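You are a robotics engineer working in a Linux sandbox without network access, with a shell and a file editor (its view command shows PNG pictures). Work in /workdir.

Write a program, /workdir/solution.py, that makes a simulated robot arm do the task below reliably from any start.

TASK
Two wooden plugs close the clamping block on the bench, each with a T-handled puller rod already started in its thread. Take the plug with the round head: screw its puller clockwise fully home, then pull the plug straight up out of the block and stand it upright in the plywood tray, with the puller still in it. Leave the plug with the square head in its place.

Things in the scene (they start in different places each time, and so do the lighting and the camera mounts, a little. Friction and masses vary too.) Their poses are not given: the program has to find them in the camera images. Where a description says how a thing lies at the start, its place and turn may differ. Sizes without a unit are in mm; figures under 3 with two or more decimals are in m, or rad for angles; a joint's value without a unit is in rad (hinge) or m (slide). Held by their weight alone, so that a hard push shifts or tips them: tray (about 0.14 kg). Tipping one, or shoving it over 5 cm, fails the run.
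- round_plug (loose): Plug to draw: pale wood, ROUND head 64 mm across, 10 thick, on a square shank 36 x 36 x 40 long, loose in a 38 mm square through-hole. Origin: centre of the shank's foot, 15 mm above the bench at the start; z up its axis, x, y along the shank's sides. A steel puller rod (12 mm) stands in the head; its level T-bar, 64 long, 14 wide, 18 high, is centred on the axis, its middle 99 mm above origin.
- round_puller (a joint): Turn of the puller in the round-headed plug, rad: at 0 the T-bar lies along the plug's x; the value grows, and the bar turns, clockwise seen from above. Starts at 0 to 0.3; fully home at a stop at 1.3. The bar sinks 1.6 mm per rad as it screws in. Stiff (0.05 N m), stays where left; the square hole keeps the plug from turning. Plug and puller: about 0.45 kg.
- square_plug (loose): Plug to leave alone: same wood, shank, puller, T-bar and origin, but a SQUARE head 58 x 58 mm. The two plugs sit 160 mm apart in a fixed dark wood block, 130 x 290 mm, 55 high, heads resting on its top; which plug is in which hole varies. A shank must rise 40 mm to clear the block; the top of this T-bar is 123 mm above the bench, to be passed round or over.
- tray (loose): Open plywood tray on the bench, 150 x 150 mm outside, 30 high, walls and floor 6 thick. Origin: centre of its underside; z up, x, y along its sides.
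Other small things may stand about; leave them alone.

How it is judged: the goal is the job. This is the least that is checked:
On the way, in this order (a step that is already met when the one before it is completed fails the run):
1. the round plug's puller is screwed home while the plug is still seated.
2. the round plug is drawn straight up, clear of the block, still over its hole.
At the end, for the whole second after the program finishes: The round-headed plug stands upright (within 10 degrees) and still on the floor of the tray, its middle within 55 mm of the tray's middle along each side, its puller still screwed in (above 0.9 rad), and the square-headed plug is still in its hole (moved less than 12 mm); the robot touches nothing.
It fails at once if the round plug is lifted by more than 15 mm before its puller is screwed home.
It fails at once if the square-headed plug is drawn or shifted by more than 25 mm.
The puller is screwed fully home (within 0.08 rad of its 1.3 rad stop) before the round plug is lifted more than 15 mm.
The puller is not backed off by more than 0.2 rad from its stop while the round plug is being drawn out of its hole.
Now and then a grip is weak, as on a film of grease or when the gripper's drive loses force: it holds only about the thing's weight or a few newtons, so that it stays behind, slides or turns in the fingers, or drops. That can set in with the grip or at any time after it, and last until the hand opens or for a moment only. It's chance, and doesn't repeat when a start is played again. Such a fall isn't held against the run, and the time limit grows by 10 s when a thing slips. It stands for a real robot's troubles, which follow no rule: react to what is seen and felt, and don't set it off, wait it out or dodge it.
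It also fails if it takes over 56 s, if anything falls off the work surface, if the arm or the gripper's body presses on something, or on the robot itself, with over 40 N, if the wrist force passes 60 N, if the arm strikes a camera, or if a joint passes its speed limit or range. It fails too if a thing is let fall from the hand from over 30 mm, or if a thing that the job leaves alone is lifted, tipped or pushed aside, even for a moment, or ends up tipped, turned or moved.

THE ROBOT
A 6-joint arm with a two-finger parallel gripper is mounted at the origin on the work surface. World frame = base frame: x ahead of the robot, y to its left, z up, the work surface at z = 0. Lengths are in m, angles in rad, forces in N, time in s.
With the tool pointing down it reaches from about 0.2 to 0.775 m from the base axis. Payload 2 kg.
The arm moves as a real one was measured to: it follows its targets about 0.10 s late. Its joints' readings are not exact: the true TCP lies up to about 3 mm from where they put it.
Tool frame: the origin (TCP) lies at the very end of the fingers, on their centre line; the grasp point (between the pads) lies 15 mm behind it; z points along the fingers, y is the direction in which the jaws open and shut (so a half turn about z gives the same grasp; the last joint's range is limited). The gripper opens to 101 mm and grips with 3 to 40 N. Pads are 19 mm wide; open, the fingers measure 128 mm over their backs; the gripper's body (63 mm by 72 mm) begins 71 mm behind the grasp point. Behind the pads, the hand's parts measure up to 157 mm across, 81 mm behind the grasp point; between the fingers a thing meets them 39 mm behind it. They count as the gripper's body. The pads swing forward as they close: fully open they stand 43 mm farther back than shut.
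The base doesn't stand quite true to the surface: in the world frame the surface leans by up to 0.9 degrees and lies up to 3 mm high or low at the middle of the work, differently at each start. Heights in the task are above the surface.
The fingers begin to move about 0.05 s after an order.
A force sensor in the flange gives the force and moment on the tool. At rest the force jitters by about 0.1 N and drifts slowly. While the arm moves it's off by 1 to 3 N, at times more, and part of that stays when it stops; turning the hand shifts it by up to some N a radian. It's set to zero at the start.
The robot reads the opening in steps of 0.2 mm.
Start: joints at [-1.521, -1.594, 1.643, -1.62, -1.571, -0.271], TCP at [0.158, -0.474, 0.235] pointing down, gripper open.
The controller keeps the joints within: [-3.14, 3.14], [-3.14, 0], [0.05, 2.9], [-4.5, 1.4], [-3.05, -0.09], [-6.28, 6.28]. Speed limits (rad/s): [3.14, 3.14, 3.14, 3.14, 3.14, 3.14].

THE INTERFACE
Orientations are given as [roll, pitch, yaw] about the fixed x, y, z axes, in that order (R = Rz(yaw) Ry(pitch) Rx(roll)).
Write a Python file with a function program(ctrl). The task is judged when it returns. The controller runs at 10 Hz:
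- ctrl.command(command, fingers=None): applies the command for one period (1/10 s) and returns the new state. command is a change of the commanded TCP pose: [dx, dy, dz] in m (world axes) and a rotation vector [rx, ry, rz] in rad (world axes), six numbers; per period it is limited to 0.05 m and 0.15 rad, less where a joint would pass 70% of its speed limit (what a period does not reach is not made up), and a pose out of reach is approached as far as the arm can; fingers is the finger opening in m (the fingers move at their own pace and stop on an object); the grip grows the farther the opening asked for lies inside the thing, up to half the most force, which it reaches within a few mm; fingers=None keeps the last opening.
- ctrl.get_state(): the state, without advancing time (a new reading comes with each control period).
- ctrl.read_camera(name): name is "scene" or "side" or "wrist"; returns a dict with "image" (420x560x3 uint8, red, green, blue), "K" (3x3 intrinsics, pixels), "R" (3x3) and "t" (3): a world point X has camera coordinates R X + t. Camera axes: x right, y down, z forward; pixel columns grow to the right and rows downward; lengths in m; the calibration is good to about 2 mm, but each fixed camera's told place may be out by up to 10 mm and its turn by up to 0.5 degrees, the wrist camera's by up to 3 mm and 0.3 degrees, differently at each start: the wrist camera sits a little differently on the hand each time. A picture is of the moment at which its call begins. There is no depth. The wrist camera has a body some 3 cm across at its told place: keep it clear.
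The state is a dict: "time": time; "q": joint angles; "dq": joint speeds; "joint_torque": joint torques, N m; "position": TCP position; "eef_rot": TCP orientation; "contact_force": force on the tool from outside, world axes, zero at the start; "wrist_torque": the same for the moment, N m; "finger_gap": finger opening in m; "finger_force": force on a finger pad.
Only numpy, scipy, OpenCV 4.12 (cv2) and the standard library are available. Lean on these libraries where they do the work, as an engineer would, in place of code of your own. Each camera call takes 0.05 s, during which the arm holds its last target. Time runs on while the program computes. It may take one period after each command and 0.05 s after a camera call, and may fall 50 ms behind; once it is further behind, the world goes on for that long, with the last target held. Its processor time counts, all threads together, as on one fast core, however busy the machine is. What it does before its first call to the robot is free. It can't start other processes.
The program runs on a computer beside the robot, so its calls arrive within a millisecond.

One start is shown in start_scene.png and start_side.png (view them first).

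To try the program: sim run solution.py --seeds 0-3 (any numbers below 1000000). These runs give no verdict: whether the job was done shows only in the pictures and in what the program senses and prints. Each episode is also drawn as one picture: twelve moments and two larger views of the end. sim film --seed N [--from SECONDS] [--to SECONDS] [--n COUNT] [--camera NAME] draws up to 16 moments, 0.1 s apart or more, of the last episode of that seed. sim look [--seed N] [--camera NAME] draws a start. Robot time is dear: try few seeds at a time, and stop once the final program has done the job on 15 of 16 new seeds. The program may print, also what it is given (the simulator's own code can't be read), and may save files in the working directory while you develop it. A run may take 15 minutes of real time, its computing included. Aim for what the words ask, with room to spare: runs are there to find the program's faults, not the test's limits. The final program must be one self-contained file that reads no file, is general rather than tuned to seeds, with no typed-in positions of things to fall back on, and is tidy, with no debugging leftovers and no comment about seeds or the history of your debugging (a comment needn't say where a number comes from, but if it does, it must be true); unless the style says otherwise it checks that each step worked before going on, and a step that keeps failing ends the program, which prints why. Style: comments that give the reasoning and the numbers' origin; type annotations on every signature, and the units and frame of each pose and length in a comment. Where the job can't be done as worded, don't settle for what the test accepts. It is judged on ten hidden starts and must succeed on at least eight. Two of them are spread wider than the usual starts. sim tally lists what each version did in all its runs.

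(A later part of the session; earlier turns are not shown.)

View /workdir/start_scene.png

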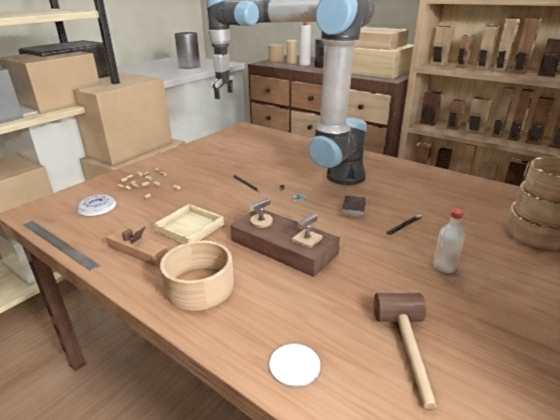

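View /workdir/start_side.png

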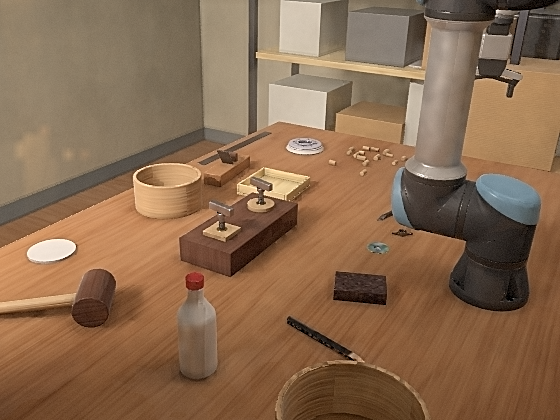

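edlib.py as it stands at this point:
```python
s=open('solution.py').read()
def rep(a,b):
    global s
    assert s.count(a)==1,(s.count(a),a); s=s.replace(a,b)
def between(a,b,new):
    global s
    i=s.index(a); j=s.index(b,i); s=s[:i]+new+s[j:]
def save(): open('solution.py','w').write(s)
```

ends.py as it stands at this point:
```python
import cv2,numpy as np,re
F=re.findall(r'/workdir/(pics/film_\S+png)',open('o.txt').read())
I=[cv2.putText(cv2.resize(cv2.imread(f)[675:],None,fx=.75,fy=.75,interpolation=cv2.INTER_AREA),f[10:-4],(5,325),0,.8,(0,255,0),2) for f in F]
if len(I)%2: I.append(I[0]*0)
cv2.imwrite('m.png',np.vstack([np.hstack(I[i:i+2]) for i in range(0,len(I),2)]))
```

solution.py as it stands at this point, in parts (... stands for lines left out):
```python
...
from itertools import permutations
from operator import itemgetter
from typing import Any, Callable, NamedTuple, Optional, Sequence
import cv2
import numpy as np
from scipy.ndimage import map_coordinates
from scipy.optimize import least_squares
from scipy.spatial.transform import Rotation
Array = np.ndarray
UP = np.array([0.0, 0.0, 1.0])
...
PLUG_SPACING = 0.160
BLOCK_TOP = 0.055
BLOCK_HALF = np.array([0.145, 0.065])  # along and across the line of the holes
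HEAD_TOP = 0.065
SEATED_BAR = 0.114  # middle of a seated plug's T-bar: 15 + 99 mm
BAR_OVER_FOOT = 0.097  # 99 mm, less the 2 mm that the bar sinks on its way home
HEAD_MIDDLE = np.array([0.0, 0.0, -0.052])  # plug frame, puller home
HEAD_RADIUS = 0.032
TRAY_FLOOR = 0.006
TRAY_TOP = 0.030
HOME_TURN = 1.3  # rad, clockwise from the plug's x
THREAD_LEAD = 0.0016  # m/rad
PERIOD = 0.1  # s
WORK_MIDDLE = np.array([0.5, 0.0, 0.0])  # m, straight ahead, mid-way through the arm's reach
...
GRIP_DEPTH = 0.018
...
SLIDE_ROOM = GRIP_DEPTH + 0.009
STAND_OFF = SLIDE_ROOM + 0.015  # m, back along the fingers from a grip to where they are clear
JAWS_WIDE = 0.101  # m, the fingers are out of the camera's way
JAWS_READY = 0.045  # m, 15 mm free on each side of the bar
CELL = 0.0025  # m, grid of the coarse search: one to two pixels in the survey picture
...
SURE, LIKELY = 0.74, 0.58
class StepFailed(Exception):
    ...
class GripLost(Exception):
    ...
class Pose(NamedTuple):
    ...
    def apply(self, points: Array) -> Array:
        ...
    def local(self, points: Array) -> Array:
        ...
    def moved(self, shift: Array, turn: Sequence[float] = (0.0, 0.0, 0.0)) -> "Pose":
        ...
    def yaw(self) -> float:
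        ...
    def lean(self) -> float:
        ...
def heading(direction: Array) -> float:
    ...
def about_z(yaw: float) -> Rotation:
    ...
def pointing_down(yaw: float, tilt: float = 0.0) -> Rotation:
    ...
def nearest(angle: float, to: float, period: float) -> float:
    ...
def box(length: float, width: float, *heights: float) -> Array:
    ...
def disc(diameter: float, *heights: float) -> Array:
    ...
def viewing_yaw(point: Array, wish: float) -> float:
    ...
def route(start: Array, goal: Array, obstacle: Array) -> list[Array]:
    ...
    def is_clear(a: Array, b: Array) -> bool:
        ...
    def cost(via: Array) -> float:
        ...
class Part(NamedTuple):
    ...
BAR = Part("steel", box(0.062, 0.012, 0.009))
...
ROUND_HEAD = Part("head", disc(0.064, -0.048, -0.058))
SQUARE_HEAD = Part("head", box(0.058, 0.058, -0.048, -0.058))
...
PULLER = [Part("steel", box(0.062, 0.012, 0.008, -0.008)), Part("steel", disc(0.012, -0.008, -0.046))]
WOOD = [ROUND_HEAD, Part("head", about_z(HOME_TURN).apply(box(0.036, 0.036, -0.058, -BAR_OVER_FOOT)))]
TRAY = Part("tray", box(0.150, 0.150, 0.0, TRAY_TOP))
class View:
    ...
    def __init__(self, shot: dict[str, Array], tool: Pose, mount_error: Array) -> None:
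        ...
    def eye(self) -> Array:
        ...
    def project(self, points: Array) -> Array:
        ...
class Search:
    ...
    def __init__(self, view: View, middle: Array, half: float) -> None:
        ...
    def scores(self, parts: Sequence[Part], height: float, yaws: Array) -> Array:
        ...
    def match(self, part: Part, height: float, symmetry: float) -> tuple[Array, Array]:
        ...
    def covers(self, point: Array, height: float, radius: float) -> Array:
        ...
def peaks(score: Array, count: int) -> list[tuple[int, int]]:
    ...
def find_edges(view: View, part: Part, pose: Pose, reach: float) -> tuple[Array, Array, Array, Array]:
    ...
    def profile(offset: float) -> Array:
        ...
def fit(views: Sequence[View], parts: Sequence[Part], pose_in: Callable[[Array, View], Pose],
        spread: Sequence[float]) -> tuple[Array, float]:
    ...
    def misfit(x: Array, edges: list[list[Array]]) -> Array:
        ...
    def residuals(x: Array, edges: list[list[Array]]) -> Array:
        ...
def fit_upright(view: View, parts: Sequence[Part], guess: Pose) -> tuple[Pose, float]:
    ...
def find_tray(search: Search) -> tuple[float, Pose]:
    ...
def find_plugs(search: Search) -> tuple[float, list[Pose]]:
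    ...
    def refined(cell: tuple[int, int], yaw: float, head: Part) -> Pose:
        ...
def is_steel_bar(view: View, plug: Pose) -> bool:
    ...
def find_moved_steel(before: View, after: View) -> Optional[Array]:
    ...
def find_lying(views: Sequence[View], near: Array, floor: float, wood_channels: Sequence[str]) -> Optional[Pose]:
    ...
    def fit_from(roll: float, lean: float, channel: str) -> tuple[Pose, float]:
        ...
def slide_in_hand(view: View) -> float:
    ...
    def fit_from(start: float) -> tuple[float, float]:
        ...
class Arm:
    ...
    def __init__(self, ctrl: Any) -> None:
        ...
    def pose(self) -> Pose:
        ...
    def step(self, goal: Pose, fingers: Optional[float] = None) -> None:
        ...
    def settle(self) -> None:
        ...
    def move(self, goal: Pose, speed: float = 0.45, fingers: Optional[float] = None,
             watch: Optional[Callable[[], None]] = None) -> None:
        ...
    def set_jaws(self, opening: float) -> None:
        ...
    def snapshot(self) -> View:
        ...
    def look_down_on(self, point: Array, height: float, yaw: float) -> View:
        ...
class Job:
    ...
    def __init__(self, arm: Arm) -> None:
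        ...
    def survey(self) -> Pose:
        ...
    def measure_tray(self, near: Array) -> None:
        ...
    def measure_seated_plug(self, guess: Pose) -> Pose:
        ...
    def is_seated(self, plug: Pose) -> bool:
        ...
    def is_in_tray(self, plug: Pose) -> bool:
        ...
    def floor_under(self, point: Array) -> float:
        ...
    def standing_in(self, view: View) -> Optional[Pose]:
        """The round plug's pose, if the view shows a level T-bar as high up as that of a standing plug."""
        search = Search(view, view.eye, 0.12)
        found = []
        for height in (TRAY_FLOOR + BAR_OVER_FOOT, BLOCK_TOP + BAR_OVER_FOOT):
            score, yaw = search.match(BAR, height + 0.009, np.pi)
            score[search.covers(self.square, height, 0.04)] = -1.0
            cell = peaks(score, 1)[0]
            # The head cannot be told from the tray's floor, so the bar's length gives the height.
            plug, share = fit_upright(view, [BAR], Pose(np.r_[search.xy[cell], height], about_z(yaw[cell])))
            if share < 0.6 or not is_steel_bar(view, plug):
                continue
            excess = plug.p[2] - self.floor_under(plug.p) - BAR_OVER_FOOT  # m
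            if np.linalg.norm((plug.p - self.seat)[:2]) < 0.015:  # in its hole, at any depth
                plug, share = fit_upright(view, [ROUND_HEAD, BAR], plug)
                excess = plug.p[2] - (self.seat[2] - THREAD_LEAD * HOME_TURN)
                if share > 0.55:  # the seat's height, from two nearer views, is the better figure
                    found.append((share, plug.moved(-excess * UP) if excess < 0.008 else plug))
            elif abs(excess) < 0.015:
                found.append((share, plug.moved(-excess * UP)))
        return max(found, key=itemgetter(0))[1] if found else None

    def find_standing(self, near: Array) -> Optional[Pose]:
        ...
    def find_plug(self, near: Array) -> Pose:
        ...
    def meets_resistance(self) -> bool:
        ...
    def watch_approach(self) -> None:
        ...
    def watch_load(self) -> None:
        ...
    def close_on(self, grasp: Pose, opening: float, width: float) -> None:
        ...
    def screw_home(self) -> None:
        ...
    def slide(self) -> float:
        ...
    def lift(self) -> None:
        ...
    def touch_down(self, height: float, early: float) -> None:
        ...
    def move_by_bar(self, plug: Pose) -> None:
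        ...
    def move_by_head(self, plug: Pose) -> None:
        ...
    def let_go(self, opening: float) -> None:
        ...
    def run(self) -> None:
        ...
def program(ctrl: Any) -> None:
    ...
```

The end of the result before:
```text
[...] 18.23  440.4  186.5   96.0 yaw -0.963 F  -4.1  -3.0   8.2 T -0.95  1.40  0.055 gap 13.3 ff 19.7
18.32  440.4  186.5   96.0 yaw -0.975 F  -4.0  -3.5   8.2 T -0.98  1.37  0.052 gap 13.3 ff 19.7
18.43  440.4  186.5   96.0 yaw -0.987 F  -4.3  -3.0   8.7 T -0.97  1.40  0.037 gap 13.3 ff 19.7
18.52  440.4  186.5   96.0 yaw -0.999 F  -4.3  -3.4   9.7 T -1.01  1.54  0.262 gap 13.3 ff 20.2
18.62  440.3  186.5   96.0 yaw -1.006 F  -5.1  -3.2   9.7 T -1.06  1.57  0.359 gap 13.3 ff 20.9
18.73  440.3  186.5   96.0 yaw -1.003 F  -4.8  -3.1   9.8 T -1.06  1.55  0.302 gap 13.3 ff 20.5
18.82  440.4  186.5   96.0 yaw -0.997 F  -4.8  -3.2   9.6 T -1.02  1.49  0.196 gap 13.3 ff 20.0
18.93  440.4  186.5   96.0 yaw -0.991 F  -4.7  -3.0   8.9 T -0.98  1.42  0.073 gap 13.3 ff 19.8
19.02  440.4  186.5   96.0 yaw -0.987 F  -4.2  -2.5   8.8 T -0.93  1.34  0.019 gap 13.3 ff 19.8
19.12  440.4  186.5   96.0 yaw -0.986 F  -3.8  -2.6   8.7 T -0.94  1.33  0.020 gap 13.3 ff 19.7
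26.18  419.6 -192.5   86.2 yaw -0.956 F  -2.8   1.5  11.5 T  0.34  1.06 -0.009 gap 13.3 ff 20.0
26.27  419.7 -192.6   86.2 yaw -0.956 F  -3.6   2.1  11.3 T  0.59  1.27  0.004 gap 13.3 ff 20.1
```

```bash
cd /workdir; sed -i 's/elif abs(excess) < 0.015:/elif abs(excess) < 0.02:  # the bar of a lying plug is 40 mm or more too low/' solution.py; sed -n '1,/^class Job/p' solution.py; python3 - <<'E'
import ast
t=ast.parse(open('solution.py').read())
for n in ast.walk(t):
    if isinstance(n,ast.FunctionDef) and (n.returns is None or any(a.annotation is None and a.arg!='self' for a in n.args.args)): print('unannotated',n.name)
E
```

```text
"""Screw the round plug's puller home, draw the plug and stand it in the tray.

Everything is found with the wrist camera by matching the outlines that the task
gives. The stop of the screw and the floor of the tray are found by touch.

Units are m, rad, N, N m and s. Poses, points and directions are in the world
frame unless a comment names another; yaw is anticlockwise seen from above.
  tool frame: origin at the TCP, z along the fingers, y along the jaws' travel
  plug frame: origin in the middle of the T-bar, x along the bar, z up the rod
  tray frame: origin in the middle of the underside, x and y along the sides
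"""
from itertools import permutations
from operator import itemgetter
from typing import Any, Callable, NamedTuple, Optional, Sequence

import cv2
import numpy as np
from scipy.ndimage import map_coordinates
from scipy.optimize import least_squares
from scipy.spatial.transform import Rotation

Array = np.ndarray
UP = np.array([0.0, 0.0, 1.0])

# Sizes from the task, m. Heights are above the bench.
PLUG_SPACING = 0.160
BLOCK_TOP = 0.055
BLOCK_HALF = np.array([0.145, 0.065])  # along and across the line of the holes
HEAD_TOP = 0.065
SEATED_BAR = 0.114  # middle of a seated plug's T-bar: 15 + 99 mm
BAR_OVER_FOOT = 0.097  # 99 mm, less the 2 mm that the bar sinks on its way home
HEAD_MIDDLE = np.array([0.0, 0.0, -0.052])  # plug frame, puller home
HEAD_RADIUS = 0.032
TRAY_FLOOR = 0.006
TRAY_TOP = 0.030
HOME_TURN = 1.3  # rad, clockwise from the plug's x
THREAD_LEAD = 0.0016  # m/rad

PERIOD = 0.1  # s
WORK_MIDDLE = np.array([0.5, 0.0, 0.0])  # m, straight ahead, mid-way through the arm's reach
# The bar's middle is held this far behind the TCP, m: 3 mm deeper than the grasp point.
GRIP_DEPTH = 0.018
# The bar leaves the fingers once it has slid by the grip's depth plus half its height, m.
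SLIDE_ROOM = GRIP_DEPTH + 0.009
STAND_OFF = SLIDE_ROOM + 0.015  # m, back along the fingers from a grip to where they are clear
JAWS_WIDE = 0.101  # m, the fingers are out of the camera's way
JAWS_READY = 0.045  # m, 15 mm free on each side of the bar
CELL = 0.0025  # m, grid of the coarse search: one to two pixels in the survey picture
# Scores of the coarse search: a thing in full view gets about 0.8, one half out of the picture
# up to 0.7, and clutter about 0.5.
SURE, LIKELY = 0.74, 0.58


class StepFailed(Exception):
    """A step did not work and the program has no way left to put it right."""


class GripLost(Exception):
    """The bar is not held as it should be; a fresh grip may cure that."""


# ---------------------------------------------------------------- geometry

class Pose(NamedTuple):
    """A frame as seen from its parent frame."""

    p: Array  # origin, m
    r: Rotation

    def apply(self, points: Array) -> Array:
        """Take points (m) from this frame to the parent frame."""
        return self.r.apply(points) + self.p

    def local(self, points: Array) -> Array:
        """Take points (m) from the parent frame to this frame."""
        return self.r.inv().apply(points - self.p)

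    def moved(self, shift: Array, turn: Sequence[float] = (0.0, 0.0, 0.0)) -> "Pose":
        """Shift (m) and turn about the own origin (rotation vector, rad), both in parent axes."""
        return Pose(self.p + shift, Rotation.from_rotvec(turn) * self.r)

    @property
    def yaw(self) -> float:
        """Heading of the x axis, rad."""
        return heading(self.r.apply([1.0, 0.0, 0.0]))

    @property
    def lean(self) -> float:
        """Angle of the z axis from straight up, rad."""
        return float(np.arccos(np.clip(self.r.apply(UP)[2], -1.0, 1.0)))


def heading(direction: Array) -> float:
    """Yaw of a direction, rad."""
    return float(np.arctan2(direction[1], direction[0]))


def about_z(yaw: float) -> Rotation:
    """An upright orientation with the given yaw (rad)."""
    return Rotation.from_rotvec(yaw * UP)


def pointing_down(yaw: float, tilt: float = 0.0) -> Rotation:
    """Tool orientation with x at the yaw and the fingers swung from straight down towards x (rad)."""
    return Rotation.from_euler("xyz", [np.pi, -tilt, yaw])


def nearest(angle: float, to: float, period: float) -> float:
    """The angle, plus the whole number of periods that brings it nearest to `to` (all rad)."""
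    return to + (angle - to + period / 2) % period - period / 2


def box(length: float, width: float, *heights: float) -> Array:
    """Corners of a rectangle round the z axis at each of the heights (m, own frame)."""
    return np.array([[x * length / 2, y * width / 2, z] for z in heights for x in (-1, 1) for y in (-1, 1)])


def disc(diameter: float, *heights: float) -> Array:
    """Points of a circle round the z axis at each of the heights (m, own frame)."""
    angles = np.linspace(0.0, 2 * np.pi, 48, endpoint=False)
    return np.array([[diameter / 2 * np.cos(a), diameter / 2 * np.sin(a), z] for z in heights for a in angles])


def viewing_yaw(point: Array, wish: float) -> float:
    """The tool yaw nearest the wish (rad) at which the camera can comfortably be held over a point (m).

    The wrist then lies about 0.15 m behind the camera; it is kept 0.25 to 0.72 m from the base's axis.
    """
    radius = np.linalg.norm(point[:2])
    cosines = (radius ** 2 + 0.15 ** 2 - np.array([0.25, 0.72]) ** 2) / (2 * radius * 0.15)
    off_radial = nearest(wish - heading(point), 0.0, 2 * np.pi)
    return heading(point) + np.copysign(np.clip(abs(off_radial), *np.arccos(np.clip(cosines, -1.0, 1.0))), off_radial)


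def route(start: Array, goal: Array, obstacle: Array) -> list[Array]:
    """Way points to the goal that pass round the square plug (all x, y in m).

    Going round keeps the load 7 cm lower than going over. The head's radius (32 mm) and
    half the other T-bar (32 mm) need 64 mm between the axes; 100 mm is kept.
    """
    keep_off = min(0.1, np.linalg.norm(start - obstacle) - 0.001)

    def is_clear(a: Array, b: Array) -> bool:
        share = np.clip((obstacle - a) @ (b - a) / max((b - a) @ (b - a), 1e-9), 0.0, 1.0)
        return bool(np.linalg.norm(a + share * (b - a) - obstacle) >= keep_off)

    def cost(via: Array) -> float:
        # Swinging out beyond both ends, towards whatever else is on the bench, costs extra.
        beyond = max(0.0, np.linalg.norm(via) - max(np.linalg.norm(start), np.linalg.norm(goal)))
        return float(np.linalg.norm(via - start) + np.linalg.norm(goal - via) + 2 * beyond)

    if is_clear(start, goal):
        return [goal]
    rings = obstacle + np.concatenate([disc(diameter, 0.0) for diameter in (0.21, 0.24, 0.28, 0.34)])[:, :2]
    vias = [via for via in rings if is_clear(start, via) and is_clear(via, goal) and np.linalg.norm(via) > 0.25]
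    if not vias:
        raise StepFailed("there is no way round the square plug")
    return [min(vias, key=cost), goal]


# ---------------------------------------------------------------- vision

class Part(NamedTuple):
    """A convex solid, and the colour channel in which it is brighter than what lies round it."""

    channel: str
    corners: Array  # m, in the frame of the plug or of the tray


# Only the bar's top face is used: its bevels (about 1 mm) and sides mirror the wood.
BAR = Part("steel", box(0.062, 0.012, 0.009))
# The head's top lies 49 mm under the bar's middle at the start and 47 mm when home.
ROUND_HEAD = Part("head", disc(0.064, -0.048, -0.058))
SQUARE_HEAD = Part("head", box(0.058, 0.058, -0.048, -0.058))
# The whole round plug as it shows when lying on its side, its puller home.
PULLER = [Part("steel", box(0.062, 0.012, 0.008, -0.008)), Part("steel", disc(0.012, -0.008, -0.046))]
WOOD = [ROUND_HEAD, Part("head", about_z(HOME_TURN).apply(box(0.036, 0.036, -0.058, -BAR_OVER_FOOT)))]
TRAY = Part("tray", box(0.150, 0.150, 0.0, TRAY_TOP))


class View:
    """A wrist picture with its calibration and the tool pose at which it was taken."""

    def __init__(self, shot: dict[str, Array], tool: Pose, mount_error: Array) -> None:
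        """mount_error: the camera's true place less its told place, m, tool frame."""
        self.K, self.R, self.tool = shot["K"], shot["R"], tool
        self.t = shot["t"] - self.R @ tool.r.apply(mount_error)
        # Differences of log colours hardly change in shadow. Pale wood is less red than the
        # bench and yellower than the block, and steel is bluer than any wood; each channel
        # keeps a little brightness as well. Adding 8 counts tames the noise of dark pixels.
        r, g, b = cv2.split(np.log(cv2.GaussianBlur(shot["image"].astype(np.float32), (0, 0), 0.7) + 8))
        self.channel = {"tray": 1.1 * g - r, "head": 1.25 * g - 0.6 * r - 0.4 * b, "steel": 0.55 * b - 0.5 * r}
        self.channel["dark head"] = -self.channel["head"]  # the tray can be paler than the plug

    @property
    def eye(self) -> Array:
        """Place of the camera, m."""
        return -self.R.T @ self.t

    def project(self, points: Array) -> Array:
        """Pixels (column, row) of points (m)."""
        scaled = (points @ self.R.T + self.t) @ self.K.T
        return scaled[..., :2] / scaled[..., 2:]


class Search:
    """Coarse search of one view for level outlines, over a square grid on the bench."""

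    def __init__(self, view: View, middle: Array, half: float) -> None:
        """The grid reaches `half` (m) to each side of `middle` (m)."""
        self.view, self.size = view, int(2 * half / CELL)
        self.corner = middle[:2] - half
        self.xy = self.corner + CELL * np.dstack(np.meshgrid(*[np.arange(self.size)] * 2))  # m, of each cell

    def scores(self, parts: Sequence[Part], height: float, yaws: Array) -> Array:
        """Score, by yaw (rad), row and column, of the joint outline of parts of one colour at a height (m).

        The score is the mean inward part of the unit gradient along the outline: near 1 for
        a perfect match, whatever the contrast. By Gauss's theorem that is one correlation of
        the gradient's divergence with the filled shape.
        """
        view = self.view
        to_image = view.K @ np.c_[view.R[:, :2] * CELL, view.R @ np.r_[self.corner, height] + view.t]
        plan = cv2.warpPerspective(view.channel[parts[0].channel], to_image, (self.size, self.size),
                                   flags=cv2.INTER_LINEAR | cv2.WARP_INVERSE_MAP, borderMode=cv2.BORDER_REPLICATE)
        gy, gx = np.gradient(cv2.GaussianBlur(plan, (0, 0), 1.2))
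        slope = np.hypot(gx, gy) + 0.006  # the floor keeps wood grain from counting as an edge
        inflow = -np.gradient(gx / slope, axis=1) - np.gradient(gy / slope, axis=0)
        radius = int(max(np.linalg.norm(part.corners[:, :2], axis=1).max() for part in parts) / CELL) + 2  # cells
        scores = []
        for yaw in yaws:
            fine = np.zeros((4 * (2 * radius + 1),) * 2, np.uint8)  # drawn fourfold, for smooth edges
            for part in parts:
                corners = 4 * (about_z(yaw).apply(part.corners)[:, :2] / CELL + radius) + 1.5
                cv2.fillConvexPoly(fine, cv2.convexHull(np.rint(corners).astype(np.int32)), 1)
            outlines, _ = cv2.findContours(fine, cv2.RETR_EXTERNAL, cv2.CHAIN_APPROX_SIMPLE)
            length = sum(cv2.arcLength(cv2.approxPolyDP(line, 1.5, True), True) for line in outlines) / 4
            stamp = cv2.resize(fine.astype(np.float32), None, fx=0.25, fy=0.25, interpolation=cv2.INTER_AREA)
            scores.append(cv2.filter2D(inflow, -1, stamp) / length)
        return np.array(scores)

    def match(self, part: Part, height: float, symmetry: float) -> tuple[Array, Array]:
        """Best score and its yaw in each cell, for an outline at a height (m) that repeats every `symmetry` rad."""
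        step = 2 * CELL / np.linalg.norm(part.corners[:, :2], axis=1).max()  # rad, a corner moves two cells
        yaws = np.arange(0.0, symmetry + 1e-6, step)
        scores = self.scores([part], height, yaws)
        return scores.max(axis=0), yaws[scores.argmax(axis=0)]

    def covers(self, point: Array, height: float, radius: float) -> Array:
        """Mask of the cells which, at a height, lie within a radius of the line of sight to a point (all m)."""
        eye = self.view.eye
        crossing = eye + (point - eye) * (height - eye[2]) / (point[2] - eye[2])
        return np.linalg.norm(self.xy - crossing[:2], axis=2) < radius


def peaks(score: Array, count: int) -> list[tuple[int, int]]:
    """The best cells (row, column) of a search grid, at least 40 mm apart."""
    score, cells = score.copy(), []
    for _ in range(count):
        column, row = cv2.minMaxLoc(score)[3]
        cells.append((row, column))
        cv2.circle(score, (column, row), int(0.04 / CELL), -1.0, cv2.FILLED)
    return cells


def find_edges(view: View, part: Part, pose: Pose, reach: float) -> tuple[Array, Array, Array, Array]:
    """Look for the part's edge within `reach` pixels of where the pose puts its outline.

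    Gives, for points about 3 pixels apart: the point (m, part's frame), the outward normal
    in the image, the pixel of the edge, and whether there was a clear edge at all.
    """
    pixels = view.project(pose.apply(part.corners))
    hull = cv2.convexHull(pixels.astype(np.float32), returnPoints=False).ravel()
    points, normals = [], []
    for i, j in zip(hull, np.roll(hull, -1)):
        side = pixels[j] - pixels[i]
        length = np.linalg.norm(side)
        count = min(round(length / 3), 30)
        for share in ((k + 0.5) / count for k in range(count)):
            points.append(part.corners[i] + share * (part.corners[j] - part.corners[i]))
            normals.append([side[1] / length, -side[0] / length])
    points, normals = np.array(points), np.array(normals)
    expected = view.project(pose.apply(points))
    steps = np.arange(-reach, reach + 0.1, 0.25)

    def profile(offset: float) -> Array:
        at = expected[:, None] + (steps[:, None] + offset) * normals[:, None]
        return map_coordinates(view.channel[part.channel], [at[..., 1], at[..., 0]], order=1, mode="nearest")

    drop = profile(-1.25) + profile(-0.75) - profile(0.75) - profile(1.25)
    best = np.argmax(drop * (1 - 0.5 * (steps / reach) ** 2), axis=1)  # nearer edges are preferred
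    clear = (drop[np.arange(len(best)), best] > 0.03) & (np.abs(steps[best]) < reach)
    return points, normals, expected + steps[best, None] * normals, clear


def fit(views: Sequence[View], parts: Sequence[Part], pose_in: Callable[[Array, View], Pose],
        spread: Sequence[float]) -> tuple[Array, float]:
    """Find the x for which pose_in(x, view) lays the parts' outlines on the edges in the views.

    `spread` is the size expected of each unknown (m or rad), a weak pull towards zero.
    Gives x and the share of the outline that lies within 1.5 pixels of an edge.
    """
    def misfit(x: Array, edges: list[list[Array]]) -> Array:
        return np.concatenate([np.sum((view.project(pose_in(x, view).apply(points)) - seen) * normals, axis=1)[clear]
                               for view, (points, normals, seen, clear) in zip(views, edges)])

    def residuals(x: Array, edges: list[list[Array]]) -> Array:
        return np.r_[misfit(x, edges), 0.5 * x / spread]

    x = np.zeros(len(spread))
    for reach in (10, 5, 3):  # pixels
        edges = [[np.concatenate(column)
                  for column in zip(*(find_edges(view, part, pose_in(x, view), reach) for part in parts))]
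                 for view in views]
        x = least_squares(residuals, x, args=(edges,), x_scale=spread, loss="cauchy", f_scale=reach / 5, max_nfev=12).x
    return x, float(np.sum(np.abs(misfit(x, edges)) < 1.5) / sum(len(found[0]) for found in edges))


def fit_upright(view: View, parts: Sequence[Part], guess: Pose) -> tuple[Pose, float]:
    """Refine the place and yaw of an upright thing. Gives its pose and the share of the outline that fits."""
    x, share = fit([view], parts, lambda x, _: guess.moved(x[:3], x[3] * UP), [0.01, 0.01, 0.005, 0.1])
    return guess.moved(x[:3], x[3] * UP), share


def find_tray(search: Search) -> tuple[float, Pose]:
    """Score and rough pose of what looks most like the tray."""
    score, yaw = search.match(TRAY, TRAY_TOP, np.pi / 2)
    cell = peaks(score, 1)[0]
    return float(score[cell]), Pose(np.r_[search.xy[cell], 0.0], about_z(yaw[cell]))


def find_plugs(search: Search) -> tuple[float, list[Pose]]:
    """Score and rough poses of the round and the square plug: two heads with T-bars, 160 mm apart."""
    round_score, _ = search.match(ROUND_HEAD, HEAD_TOP, 0.0)
    square_score, square_yaw = search.match(SQUARE_HEAD, HEAD_TOP, np.pi / 2)
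    bar_score, bar_yaw = search.match(BAR, SEATED_BAR + 0.009, np.pi)
    # Scoring both ways of naming a pair tells the heads apart more surely than either alone.
    pairs = [((round_score[a] + square_score[b] + bar_score[a] + bar_score[b]) / 4, a, b)
             for a, b in permutations(peaks(np.maximum(round_score, square_score) + bar_score, 5), 2)
             if abs(np.linalg.norm(search.xy[a] - search.xy[b]) - PLUG_SPACING) < 0.012]
    if not pairs:
        return 0.0, []
    score, a, b = max(pairs)

    def refined(cell: tuple[int, int], yaw: float, head: Part) -> Pose:
        guess = Pose(np.r_[search.xy[cell], SEATED_BAR], about_z(yaw))
        x, _ = fit([search.view], [head], lambda x, _: guess.moved(np.r_[x[:2], 0.0], x[2] * UP), [0.005, 0.005, 0.1])
        return guess.moved(np.r_[x[:2], 0.0])

    return float(score), [refined(a, bar_yaw[a], ROUND_HEAD), refined(b, square_yaw[b], SQUARE_HEAD)]


def is_steel_bar(view: View, plug: Pose) -> bool:
    """Whether the bar's top is steel all along: steel reads over 0.2 above the bench, wood about 0.1 at most."""
    pixels = view.project(plug.apply(np.linspace([-0.026, 0.0, 0.009], [0.026, 0.0, 0.009], 15)))
    steel = view.channel["steel"]
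    return bool(map_coordinates(steel, pixels.T[::-1], order=1, cval=-1.0).min() > np.median(steel) + 0.13)


def find_moved_steel(before: View, after: View) -> Optional[Array]:
    """Rough place (m) of the bluest spot that is new in the second of two pictures from one pose."""
    old, new = (cv2.GaussianBlur(view.channel["steel"], (0, 0), 2.5) for view in (before, after))
    changed = (new - old > 0.08).astype(np.uint8)  # steel stands out by some 0.2 even on pale wood
    if not changed.any():
        return None
    ray = after.R.T @ np.linalg.solve(after.K, [*cv2.minMaxLoc(new, changed)[3], 1.0])
    return after.eye + ray * (HEAD_RADIUS - after.eye[2]) / ray[2]


def find_lying(views: Sequence[View], near: Array, floor: float, wood_channels: Sequence[str]) -> Optional[Pose]:
    """Pose of the round plug lying with its puller near a point (m), on a floor at the given height (m).

    Each way of lying is searched for in the first view, which is from straight above,
    and then fitted in all six freedoms to all views.
    """
    search = Search(views[0], near, 0.14)
    yaws = np.linspace(0.0, 2 * np.pi, 36, endpoint=False)
    height = floor + HEAD_RADIUS

    def fit_from(roll: float, lean: float, channel: str) -> tuple[Pose, float]:
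        laid = Rotation.from_euler("zy", [roll, lean])
        wood = [Part(channel, part.corners) for part in WOOD]
        score = sum(search.scores([Part(part.channel, laid.apply(part.corners - HEAD_MIDDLE)) for part in parts],
                                  height, yaws) for parts in (PULLER, wood))
        score[:, ~search.covers(near, height, 0.09)] = -1.0  # the bar's ends are 70 mm from the head
        k, row, column = np.unravel_index(score.argmax(), score.shape)
        turn = about_z(yaws[k]) * laid
        guess = Pose(np.r_[search.xy[row, column], height] - turn.apply(HEAD_MIDDLE), turn)
        x, share = fit(views, PULLER + wood, lambda x, _: guess.moved(x[:3], x[3:]), [0.01] * 3 + [0.2] * 3)
        return guess.moved(x[:3], x[3:]), share

    # Roll about the rod and lean of the rod, rad. The plug rests on its head's rim, with the bar
    # flat on the floor, slanting either way, on end, level on a ledge, or raised and the foot down.
    ways = ((1.57, 2.05), (0.8, 1.7), (-0.8, 1.7), (0.0, 1.6), (1.57, 1.6), (1.3, 1.25))
    plug, share = max((fit_from(*way, channel) for way in ways for channel in wood_channels), key=itemgetter(1))
    return plug if share > 0.42 else None


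def slide_in_hand(view: View) -> float:
    """How far the bar has slid down the fingers, m: the best of fits begun all along the pads."""
    def fit_from(start: float) -> tuple[float, float]:
        held = Pose(view.tool.p + (GRIP_DEPTH - start) * UP, about_z(view.tool.yaw))
        x, share = fit([view], [BAR, ROUND_HEAD], lambda x, _: held.moved(held.r.apply([0.0, x[1], -x[0]])),
                       [0.005, 0.001])
        return share if start + x[0] > -0.005 else 0.0, start + x[0]  # it cannot have slid upwards

    return max(fit_from(start) for start in np.arange(0.0, SLIDE_ROOM, 0.008))[1]


# ---------------------------------------------------------------- the arm

class Arm:
    """Straight moves to absolute TCP poses, and the arm's senses."""

    def __init__(self, ctrl: Any) -> None:
        self.ctrl = ctrl
        self.state = ctrl.get_state()
        self.target = self.pose  # the commanded TCP pose
        self.mount_error = np.zeros(3)  # m, tool frame; see View
        self.camera = self.pose.local(self.snapshot().eye)  # m, tool frame

    @property
    def pose(self) -> Pose:
        """The TCP pose by the joints' readings."""
        return Pose(np.array(self.state["position"]), Rotation.from_euler("xyz", self.state["eef_rot"]))

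    def step(self, goal: Pose, fingers: Optional[float] = None) -> None:
        """Command a TCP pose close to the last one, and a finger opening (m), for one period."""
        change = np.r_[goal.p - self.target.p, (goal.r * self.target.r.inv()).as_rotvec()]
        self.state = self.ctrl.command(change, fingers)
        self.target = goal

    def settle(self) -> None:
        """Let the arm, which runs a period late, come to rest."""
        for _ in range(2):
            self.step(self.target)

    def move(self, goal: Pose, speed: float = 0.45, fingers: Optional[float] = None,
             watch: Optional[Callable[[], None]] = None) -> None:
        """Go to a TCP pose at no more than `speed` (m/s), calling `watch` after each period.

        The speeds stay at least 10% under the controller's limits (0.5 m/s and 1.5 rad/s).
        Should it cut the steps short for a joint's sake all the same, the rest is made up afterwards.
        """
        for _ in range(3):
            start = self.target
            shift, turn = goal.p - start.p, (goal.r * start.r.inv()).as_rotvec()
            cruise = max(np.linalg.norm(shift) / speed, np.linalg.norm(turn) / 1.35)  # s at full speed
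            # A moving average turns the constant speed into one with ramps of 0.4 s.
            pace = np.convolve(np.ones(int(cruise / PERIOD) + 1), np.ones(4))
            for share in np.cumsum(pace) / pace.sum():
                self.step(start.moved(share * shift, share * turn), fingers)
                if watch:
                    watch()
            self.settle()
            if np.linalg.norm(self.pose.p - goal.p) < 0.003 and (self.pose.r * goal.r.inv()).magnitude() < 0.015:
                return
            self.target = self.pose
        raise StepFailed(f"the arm cannot reach {goal.p.round(3)}")

    def set_jaws(self, opening: float) -> None:
        """Order an opening (m) and wait until the fingers stand still; full travel takes under 1 s."""
        self.step(self.target, opening)
        for _ in range(12):
            before = self.state["finger_gap"]
            self.step(self.target)
            if abs(self.state["finger_gap"] - before) < 0.0003:  # the reading comes in 0.2 mm steps
                return

    def snapshot(self) -> View:
        """A wrist picture from where the arm is."""
        return View(self.ctrl.read_camera("wrist"), self.pose, self.mount_error)

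    def look_down_on(self, point: Array, height: float, yaw: float) -> View:
        """A picture with the camera at a height (m) straight above a point (m), the tool near a yaw (rad).

        The camera looks back at the fingers by some 0.4 rad, so tilting the hand by 0.3 rad
        puts the point in the middle of the part of the picture that the fingers leave free.
        """
        turn = pointing_down(viewing_yaw(point, yaw), 0.3)
        self.move(Pose(np.r_[point[:2], height] - turn.apply(self.camera), turn), fingers=JAWS_WIDE)
        return self.snapshot()


# ---------------------------------------------------------------- the job

class Job:
```

```bash
cd /workdir; python3 - <<'E'
from edlib import *
rep("count = min(round(length / 3), 30)","count = int(np.clip(round(length / 3), 0 if points else 1, 30))  # even a tiny outline gets a point")
save()
E
md5sum solution.py; sim run solution.py --seeds 200-207 > o.txt; grep -v -e drawn -e printed o.txt; python3 ends.py
```

View /workdir/m.png

```text
48b0ba6bda0642d23382ed47875bd847  solution.py
seed 200: ran (25.32 s, 0.47 s of it while the program computed)
  peaks (forces smoothed over 0.04 s; joint_speed as a share of its limit): {'wrist_N': 8.09, 'joint_speed': 0.49}
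    At 12.9 s the puller is home, after a turn of 1.10 rad.
    Done: the round plug stands in the tray.
seed 201: ran (26.88 s, 0.43 s of it while the program computed)
  peaks (forces smoothed over 0.04 s; joint_speed as a share of its limit): {'wrist_N': 10.23, 'joint_speed': 0.52}
    At 13.0 s the puller is home, after a turn of 1.34 rad.
    Done: the round plug stands in the tray.
seed 202: ran (22.42 s, 0.47 s of it while the program computed)
  peaks (forces smoothed over 0.04 s; joint_speed as a share of its limit): {'wrist_N': 11.8, 'joint_speed': 0.59}
    At 12.4 s the puller is home, after a turn of 1.26 rad.
    Done: the round plug stands in the tray.
seed 203: ran (30.2 s, 1.85 s of it while the program computed)
  peaks (forces smoothed over 0.04 s; joint_speed as a share of its limit): {'wrist_N': 6.98, 'joint_speed': 0.69}
    At 19.1 s the puller is home, after a turn of 1.11 rad.
    Done: the round plug stands in the tray.
seed 204: ran (25.57 s, 0.42 s of it while the program computed)
  peaks (forces smoothed over 0.04 s; joint_speed as a share of its limit): {'wrist_N': 13.91, 'joint_speed': 0.5}
    At 13.2 s the puller is home, after a turn of 1.31 rad.
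    Done: the round plug stands in the tray.
seed 205: ran (23.9 s, 0.35 s of it while the program computed)
  peaks (forces smoothed over 0.04 s; joint_speed as a share of its limit): {'wrist_N': 9.64, 'joint_speed': 0.5}
    At 12.4 s the puller is home, after a turn of 1.10 rad.
    Done: the round plug stands in the tray.
seed 206: ran (23.61 s, 0.36 s of it while the program computed)
  peaks (forces smoothed over 0.04 s; joint_speed as a share of its limit): {'wrist_N': 13.06, 'joint_speed': 0.69}
    At 13.3 s the puller is home, after a turn of 1.35 rad.
    Done: the round plug stands in the tray.
seed 207: ran (23.37 s, 0.42 s of it while the program computed)
  peaks (forces smoothed over 0.04 s; joint_speed as a share of its limit): {'wrist_N': 10.63, 'joint_speed': 0.58}
    At 12.8 s the puller is home, after a turn of 1.21 rad.
    Done: the round plug stands in the tray.
8 run
```

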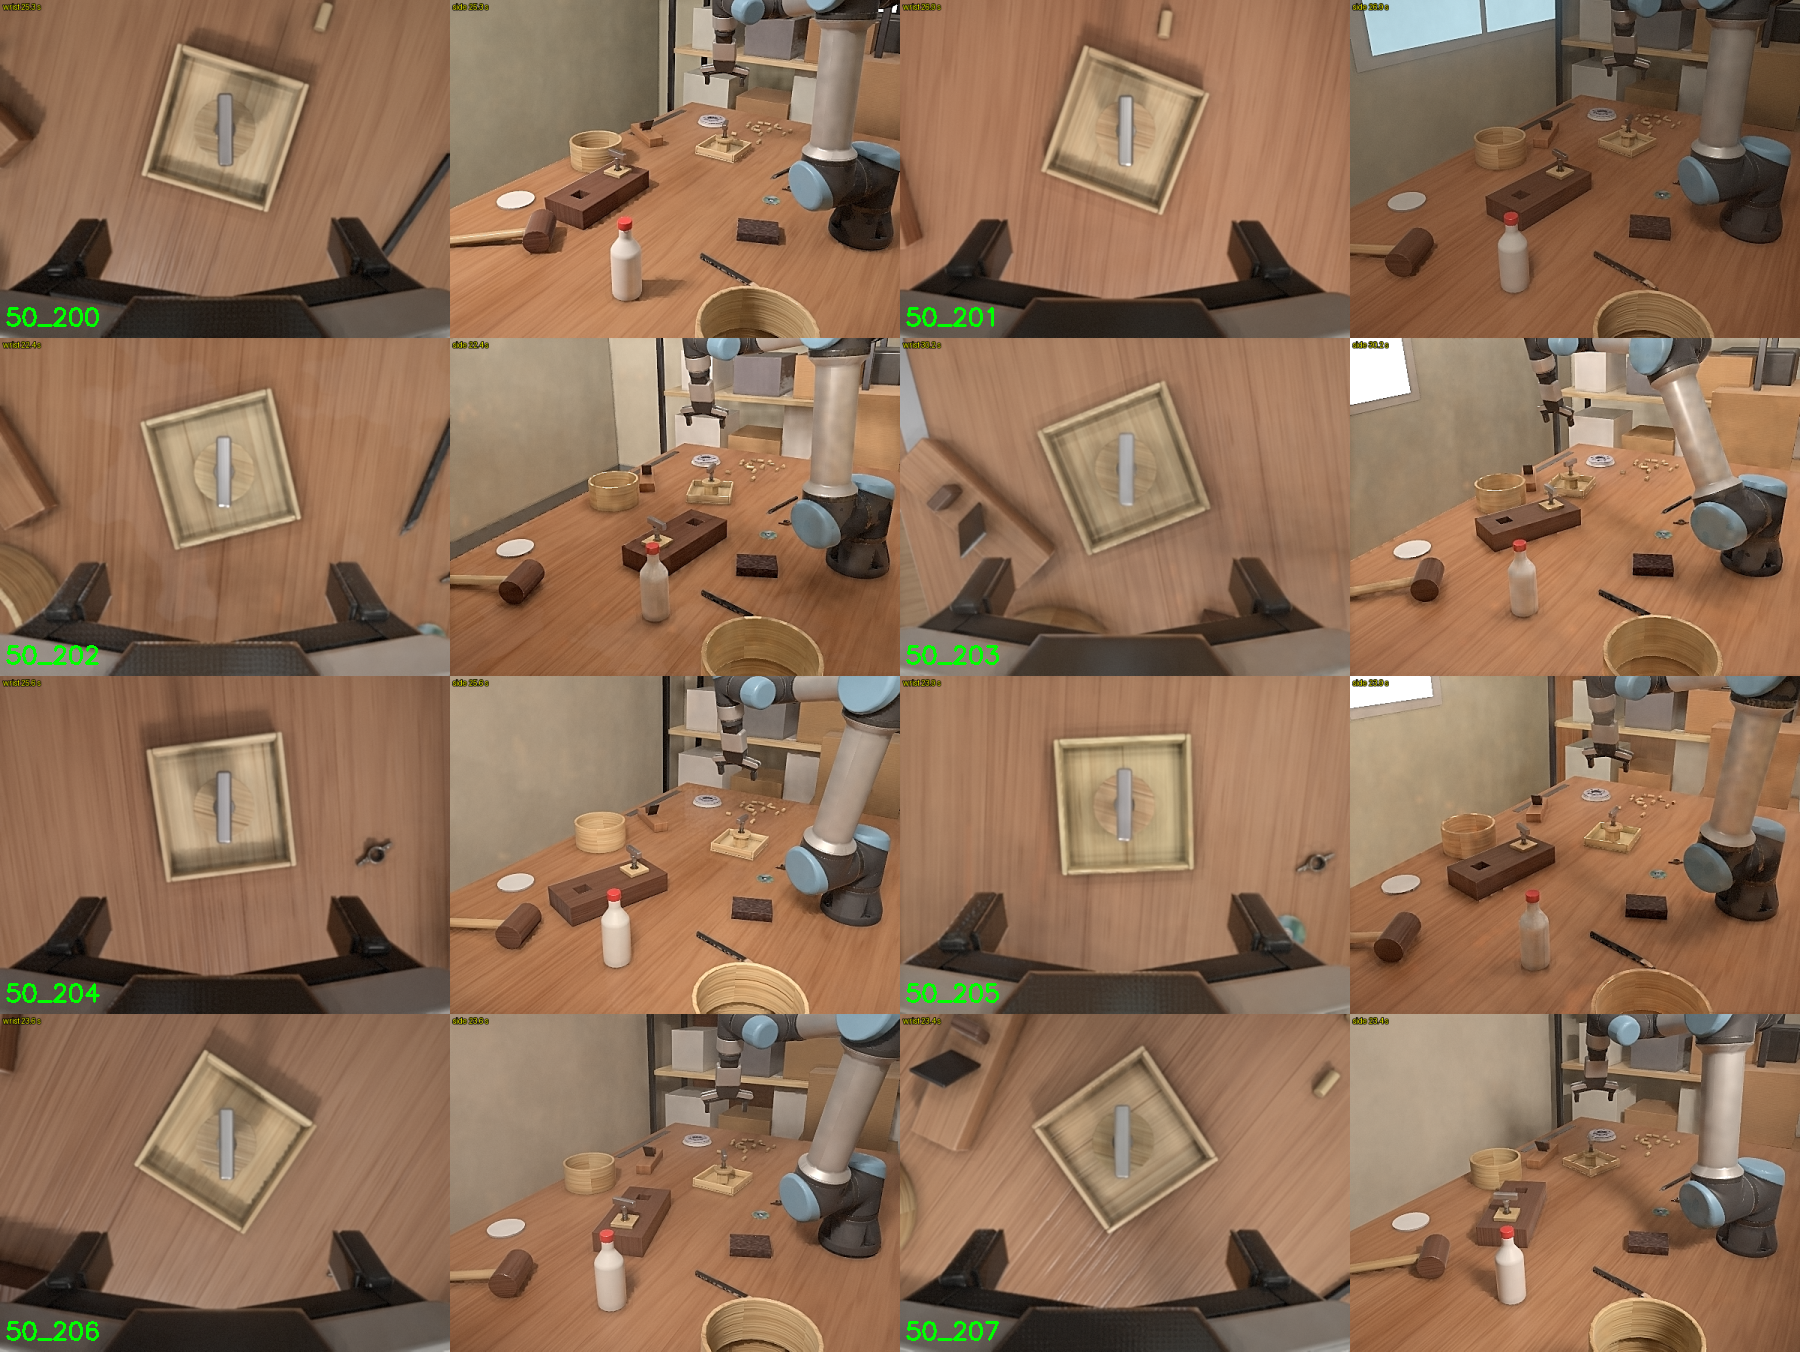

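```bash
cd /workdir; sim run solution.py --seeds 208-215 > o.txt; grep -v -e drawn -e printed o.txt; python3 ends.py; md5sum solution.py; sim tally | tail -40
```

View /workdir/m.png

```text
seed 208: ran (22.06 s, 0.41 s of it while the program computed)
  peaks (forces smoothed over 0.04 s; joint_speed as a share of its limit): {'wrist_N': 8.48, 'joint_speed': 0.68}
    At 12.5 s the puller is home, after a turn of 1.30 rad.
    Done: the round plug stands in the tray.
seed 209: ran (22.19 s, 0.44 s of it while the program computed)
  peaks (forces smoothed over 0.04 s; joint_speed as a share of its limit): {'wrist_N': 9.55, 'joint_speed': 0.53}
    At 12.3 s the puller is home, after a turn of 1.29 rad.
    Done: the round plug stands in the tray.
seed 210: ran (23.06 s, 0.51 s of it while the program computed)
  peaks (forces smoothed over 0.04 s; joint_speed as a share of its limit): {'wrist_N': 7.0, 'joint_speed': 0.52}
    At 12.9 s the puller is home, after a turn of 1.12 rad.
    Done: the round plug stands in the tray.
seed 211: ran (24.17 s, 0.52 s of it while the program computed)
  peaks (forces smoothed over 0.04 s; joint_speed as a share of its limit): {'wrist_N': 10.98, 'joint_speed': 0.5}
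    At 12.8 s the puller is home, after a turn of 1.18 rad.
    Done: the round plug stands in the tray.
seed 212: ran (21.89 s, 0.44 s of it while the program computed)
  peaks (forces smoothed over 0.04 s; joint_speed as a share of its limit): {'wrist_N': 13.09, 'joint_speed': 0.55}
    At 12.3 s the puller is home, after a turn of 1.20 rad.
    Done: the round plug stands in the tray.
seed 213: ran (24.4 s, 0.45 s of it while the program computed)
  peaks (forces smoothed over 0.04 s; joint_speed as a share of its limit): {'wrist_N': 8.7, 'joint_speed': 0.5}
    At 12.7 s the puller is home, after a turn of 1.25 rad.
    Done: the round plug stands in the tray.
seed 214: ran (22.48 s, 0.43 s of it while the program computed)
  peaks (forces smoothed over 0.04 s; joint_speed as a share of its limit): {'wrist_N': 10.62, 'joint_speed': 0.52}
    At 12.5 s the puller is home, after a turn of 1.17 rad.
    Done: the round plug stands in the tray.
seed 215: ran (23.62 s, 0.47 s of it while the program computed)
  peaks (forces smoothed over 0.04 s; joint_speed as a share of its limit): {'wrist_N': 5.63, 'joint_speed': 0.51}
    At 12.5 s the puller is home, after a turn of 1.20 rad.
    Done: the round plug stands in the tray.
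8 run
48b0ba6bda0642d23382ed47875bd847  solution.py
versions 1-16: 24 runs
version 17, dev.py: 1 runs, on seeds 42; peak wrist force 40 N, highest fall 22 mm, largest shift of a thing to be left alone 7 mm
version 18, dev.py: 1 runs, on seeds 44; peak wrist force 8 N, highest fall 29 mm, largest shift of a thing to be left alone 0 mm
version 19, dev.py: 1 runs, on seeds 44; peak wrist force 8 N, highest fall 41 mm, largest shift of a thing to be left alone 0 mm
version 20, dev.py: 1 runs, on seeds 46; peak wrist force 9 N, highest fall 36 mm, largest shift of a thing to be left alone 0 mm
version 21, dev.py: 1 runs, on seeds 47; peak wrist force 7 N, highest fall 19 mm, largest shift of a thing to be left alone 0 mm
version 22, dev.py: 1 runs, on seeds 48; peak wrist force 13 N, highest fall 44 mm, largest shift of a thing to be left alone 0 mm
version 23, dev.py: 1 runs, on seeds 50; peak wrist force 9 N, highest fall 0 mm, largest shift of a thing to be left alone 0 mm
version 24, dev.py: 1 runs, on seeds 51; peak wrist force 10 N, highest fall 0 mm, largest shift of a thing to be left alone 0 mm
version 25, dev.py: 1 runs, on seeds 52; peak wrist force 10 N, highest fall 39 mm, largest shift of a thing to be left alone 0 mm
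version 26, solution.py: 8 runs, on seeds 100-107; peak wrist force 17 N, highest fall 0 mm, largest shift of a thing to be left alone 0 mm
version 27, dev.py: 1 runs, on seeds 103; peak wrist force 15 N, highest fall 0 mm, largest shift of a thing to be left alone 0 mm
version 28, solution.py as it stands: 16 runs, on seeds 200-215; peak wrist force 14 N, highest fall 0 mm, largest shift of a thing to be left alone 0 mm
```

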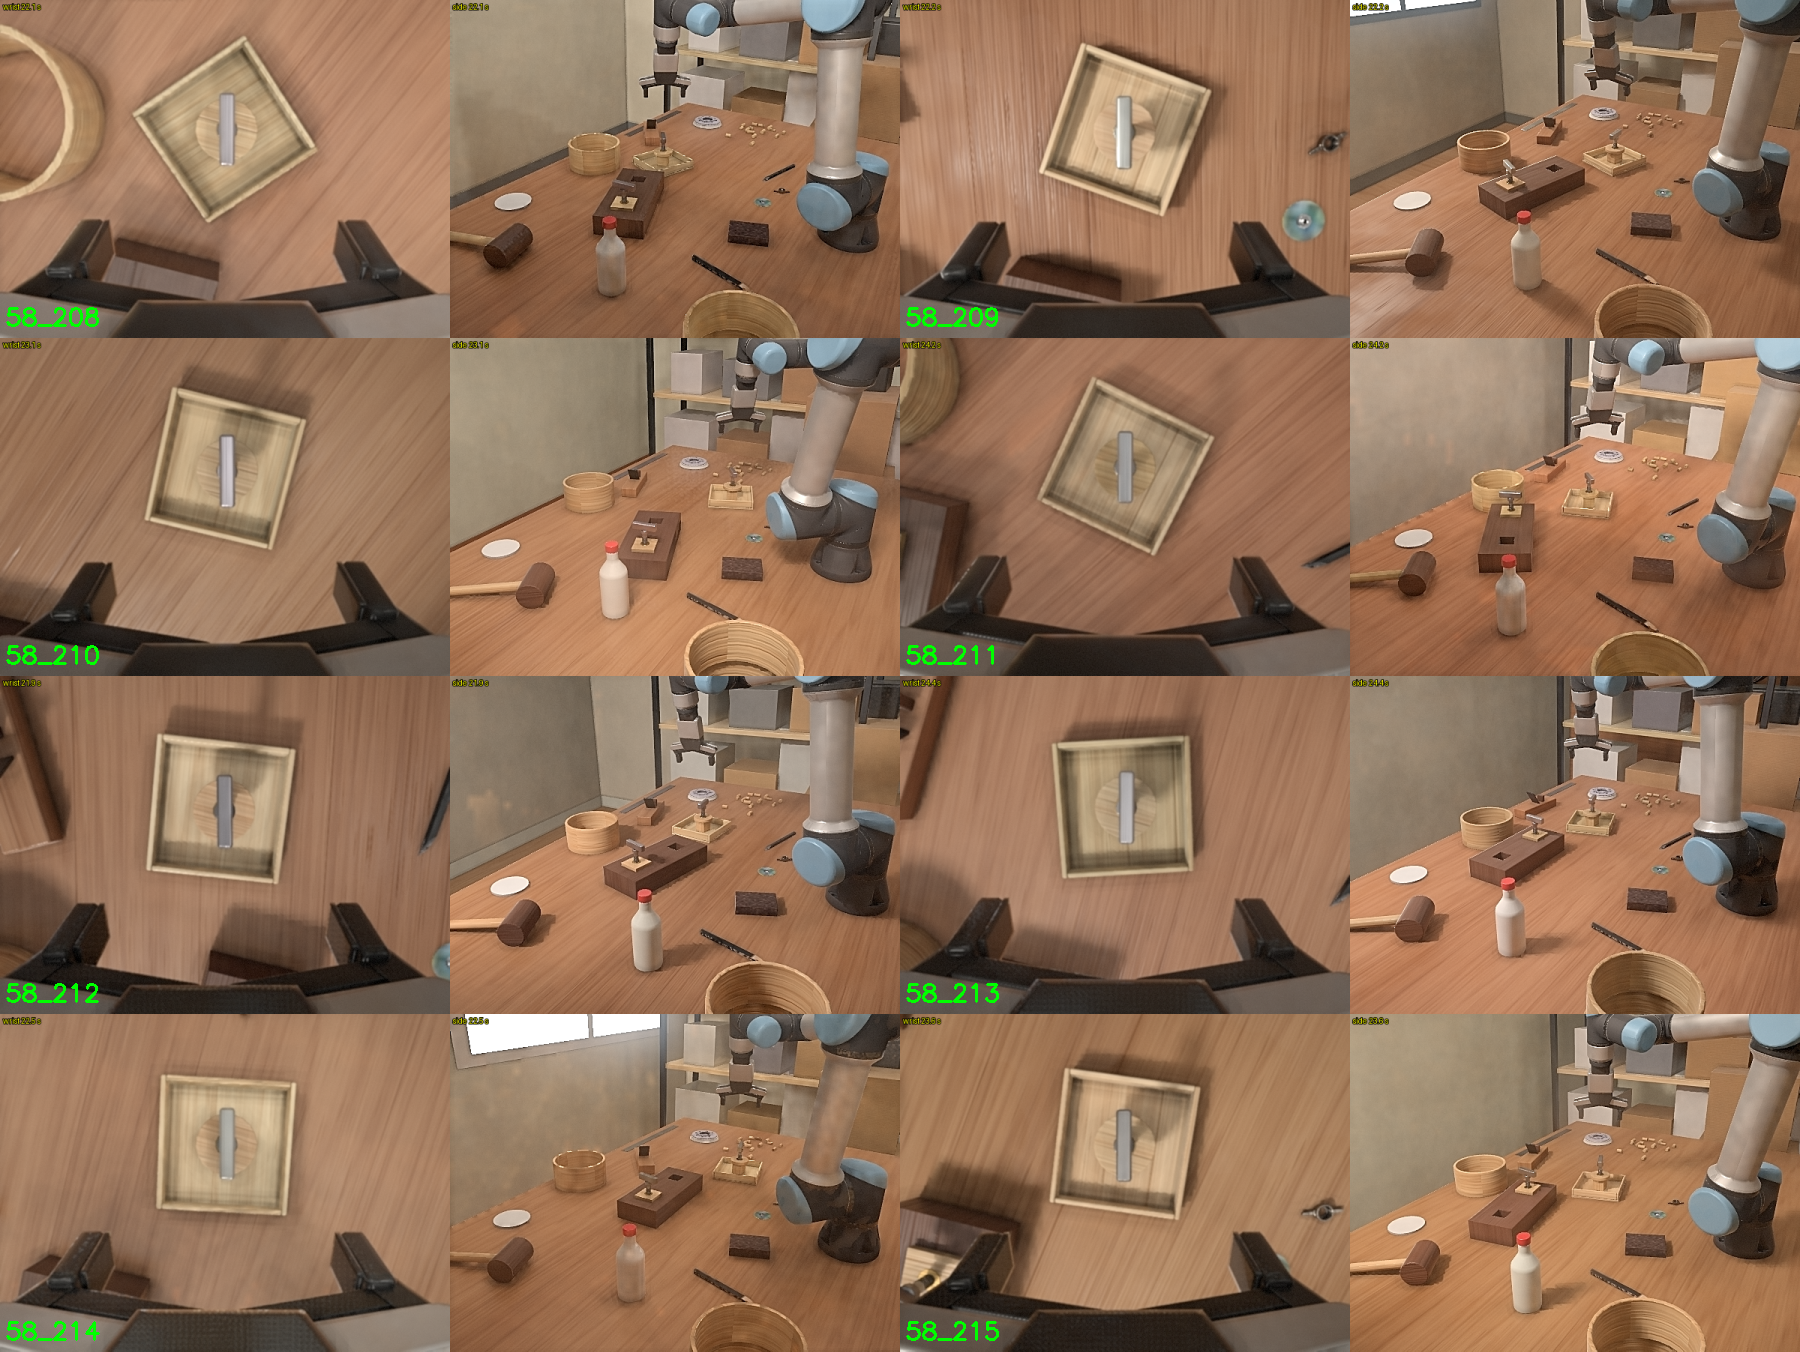

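```bash
cd /workdir; mkdir -p scratch; for f in *.py *.sh *.txt m*.png d; do [ "$f" != solution.py ] && mv "$f" scratch/; done; rm -rf __pycache__; ls; md5sum solution.py
```

```text
pics
scratch
solution.py
start_scene.png
start_side.png
48b0ba6bda0642d23382ed47875bd847  solution.py
```

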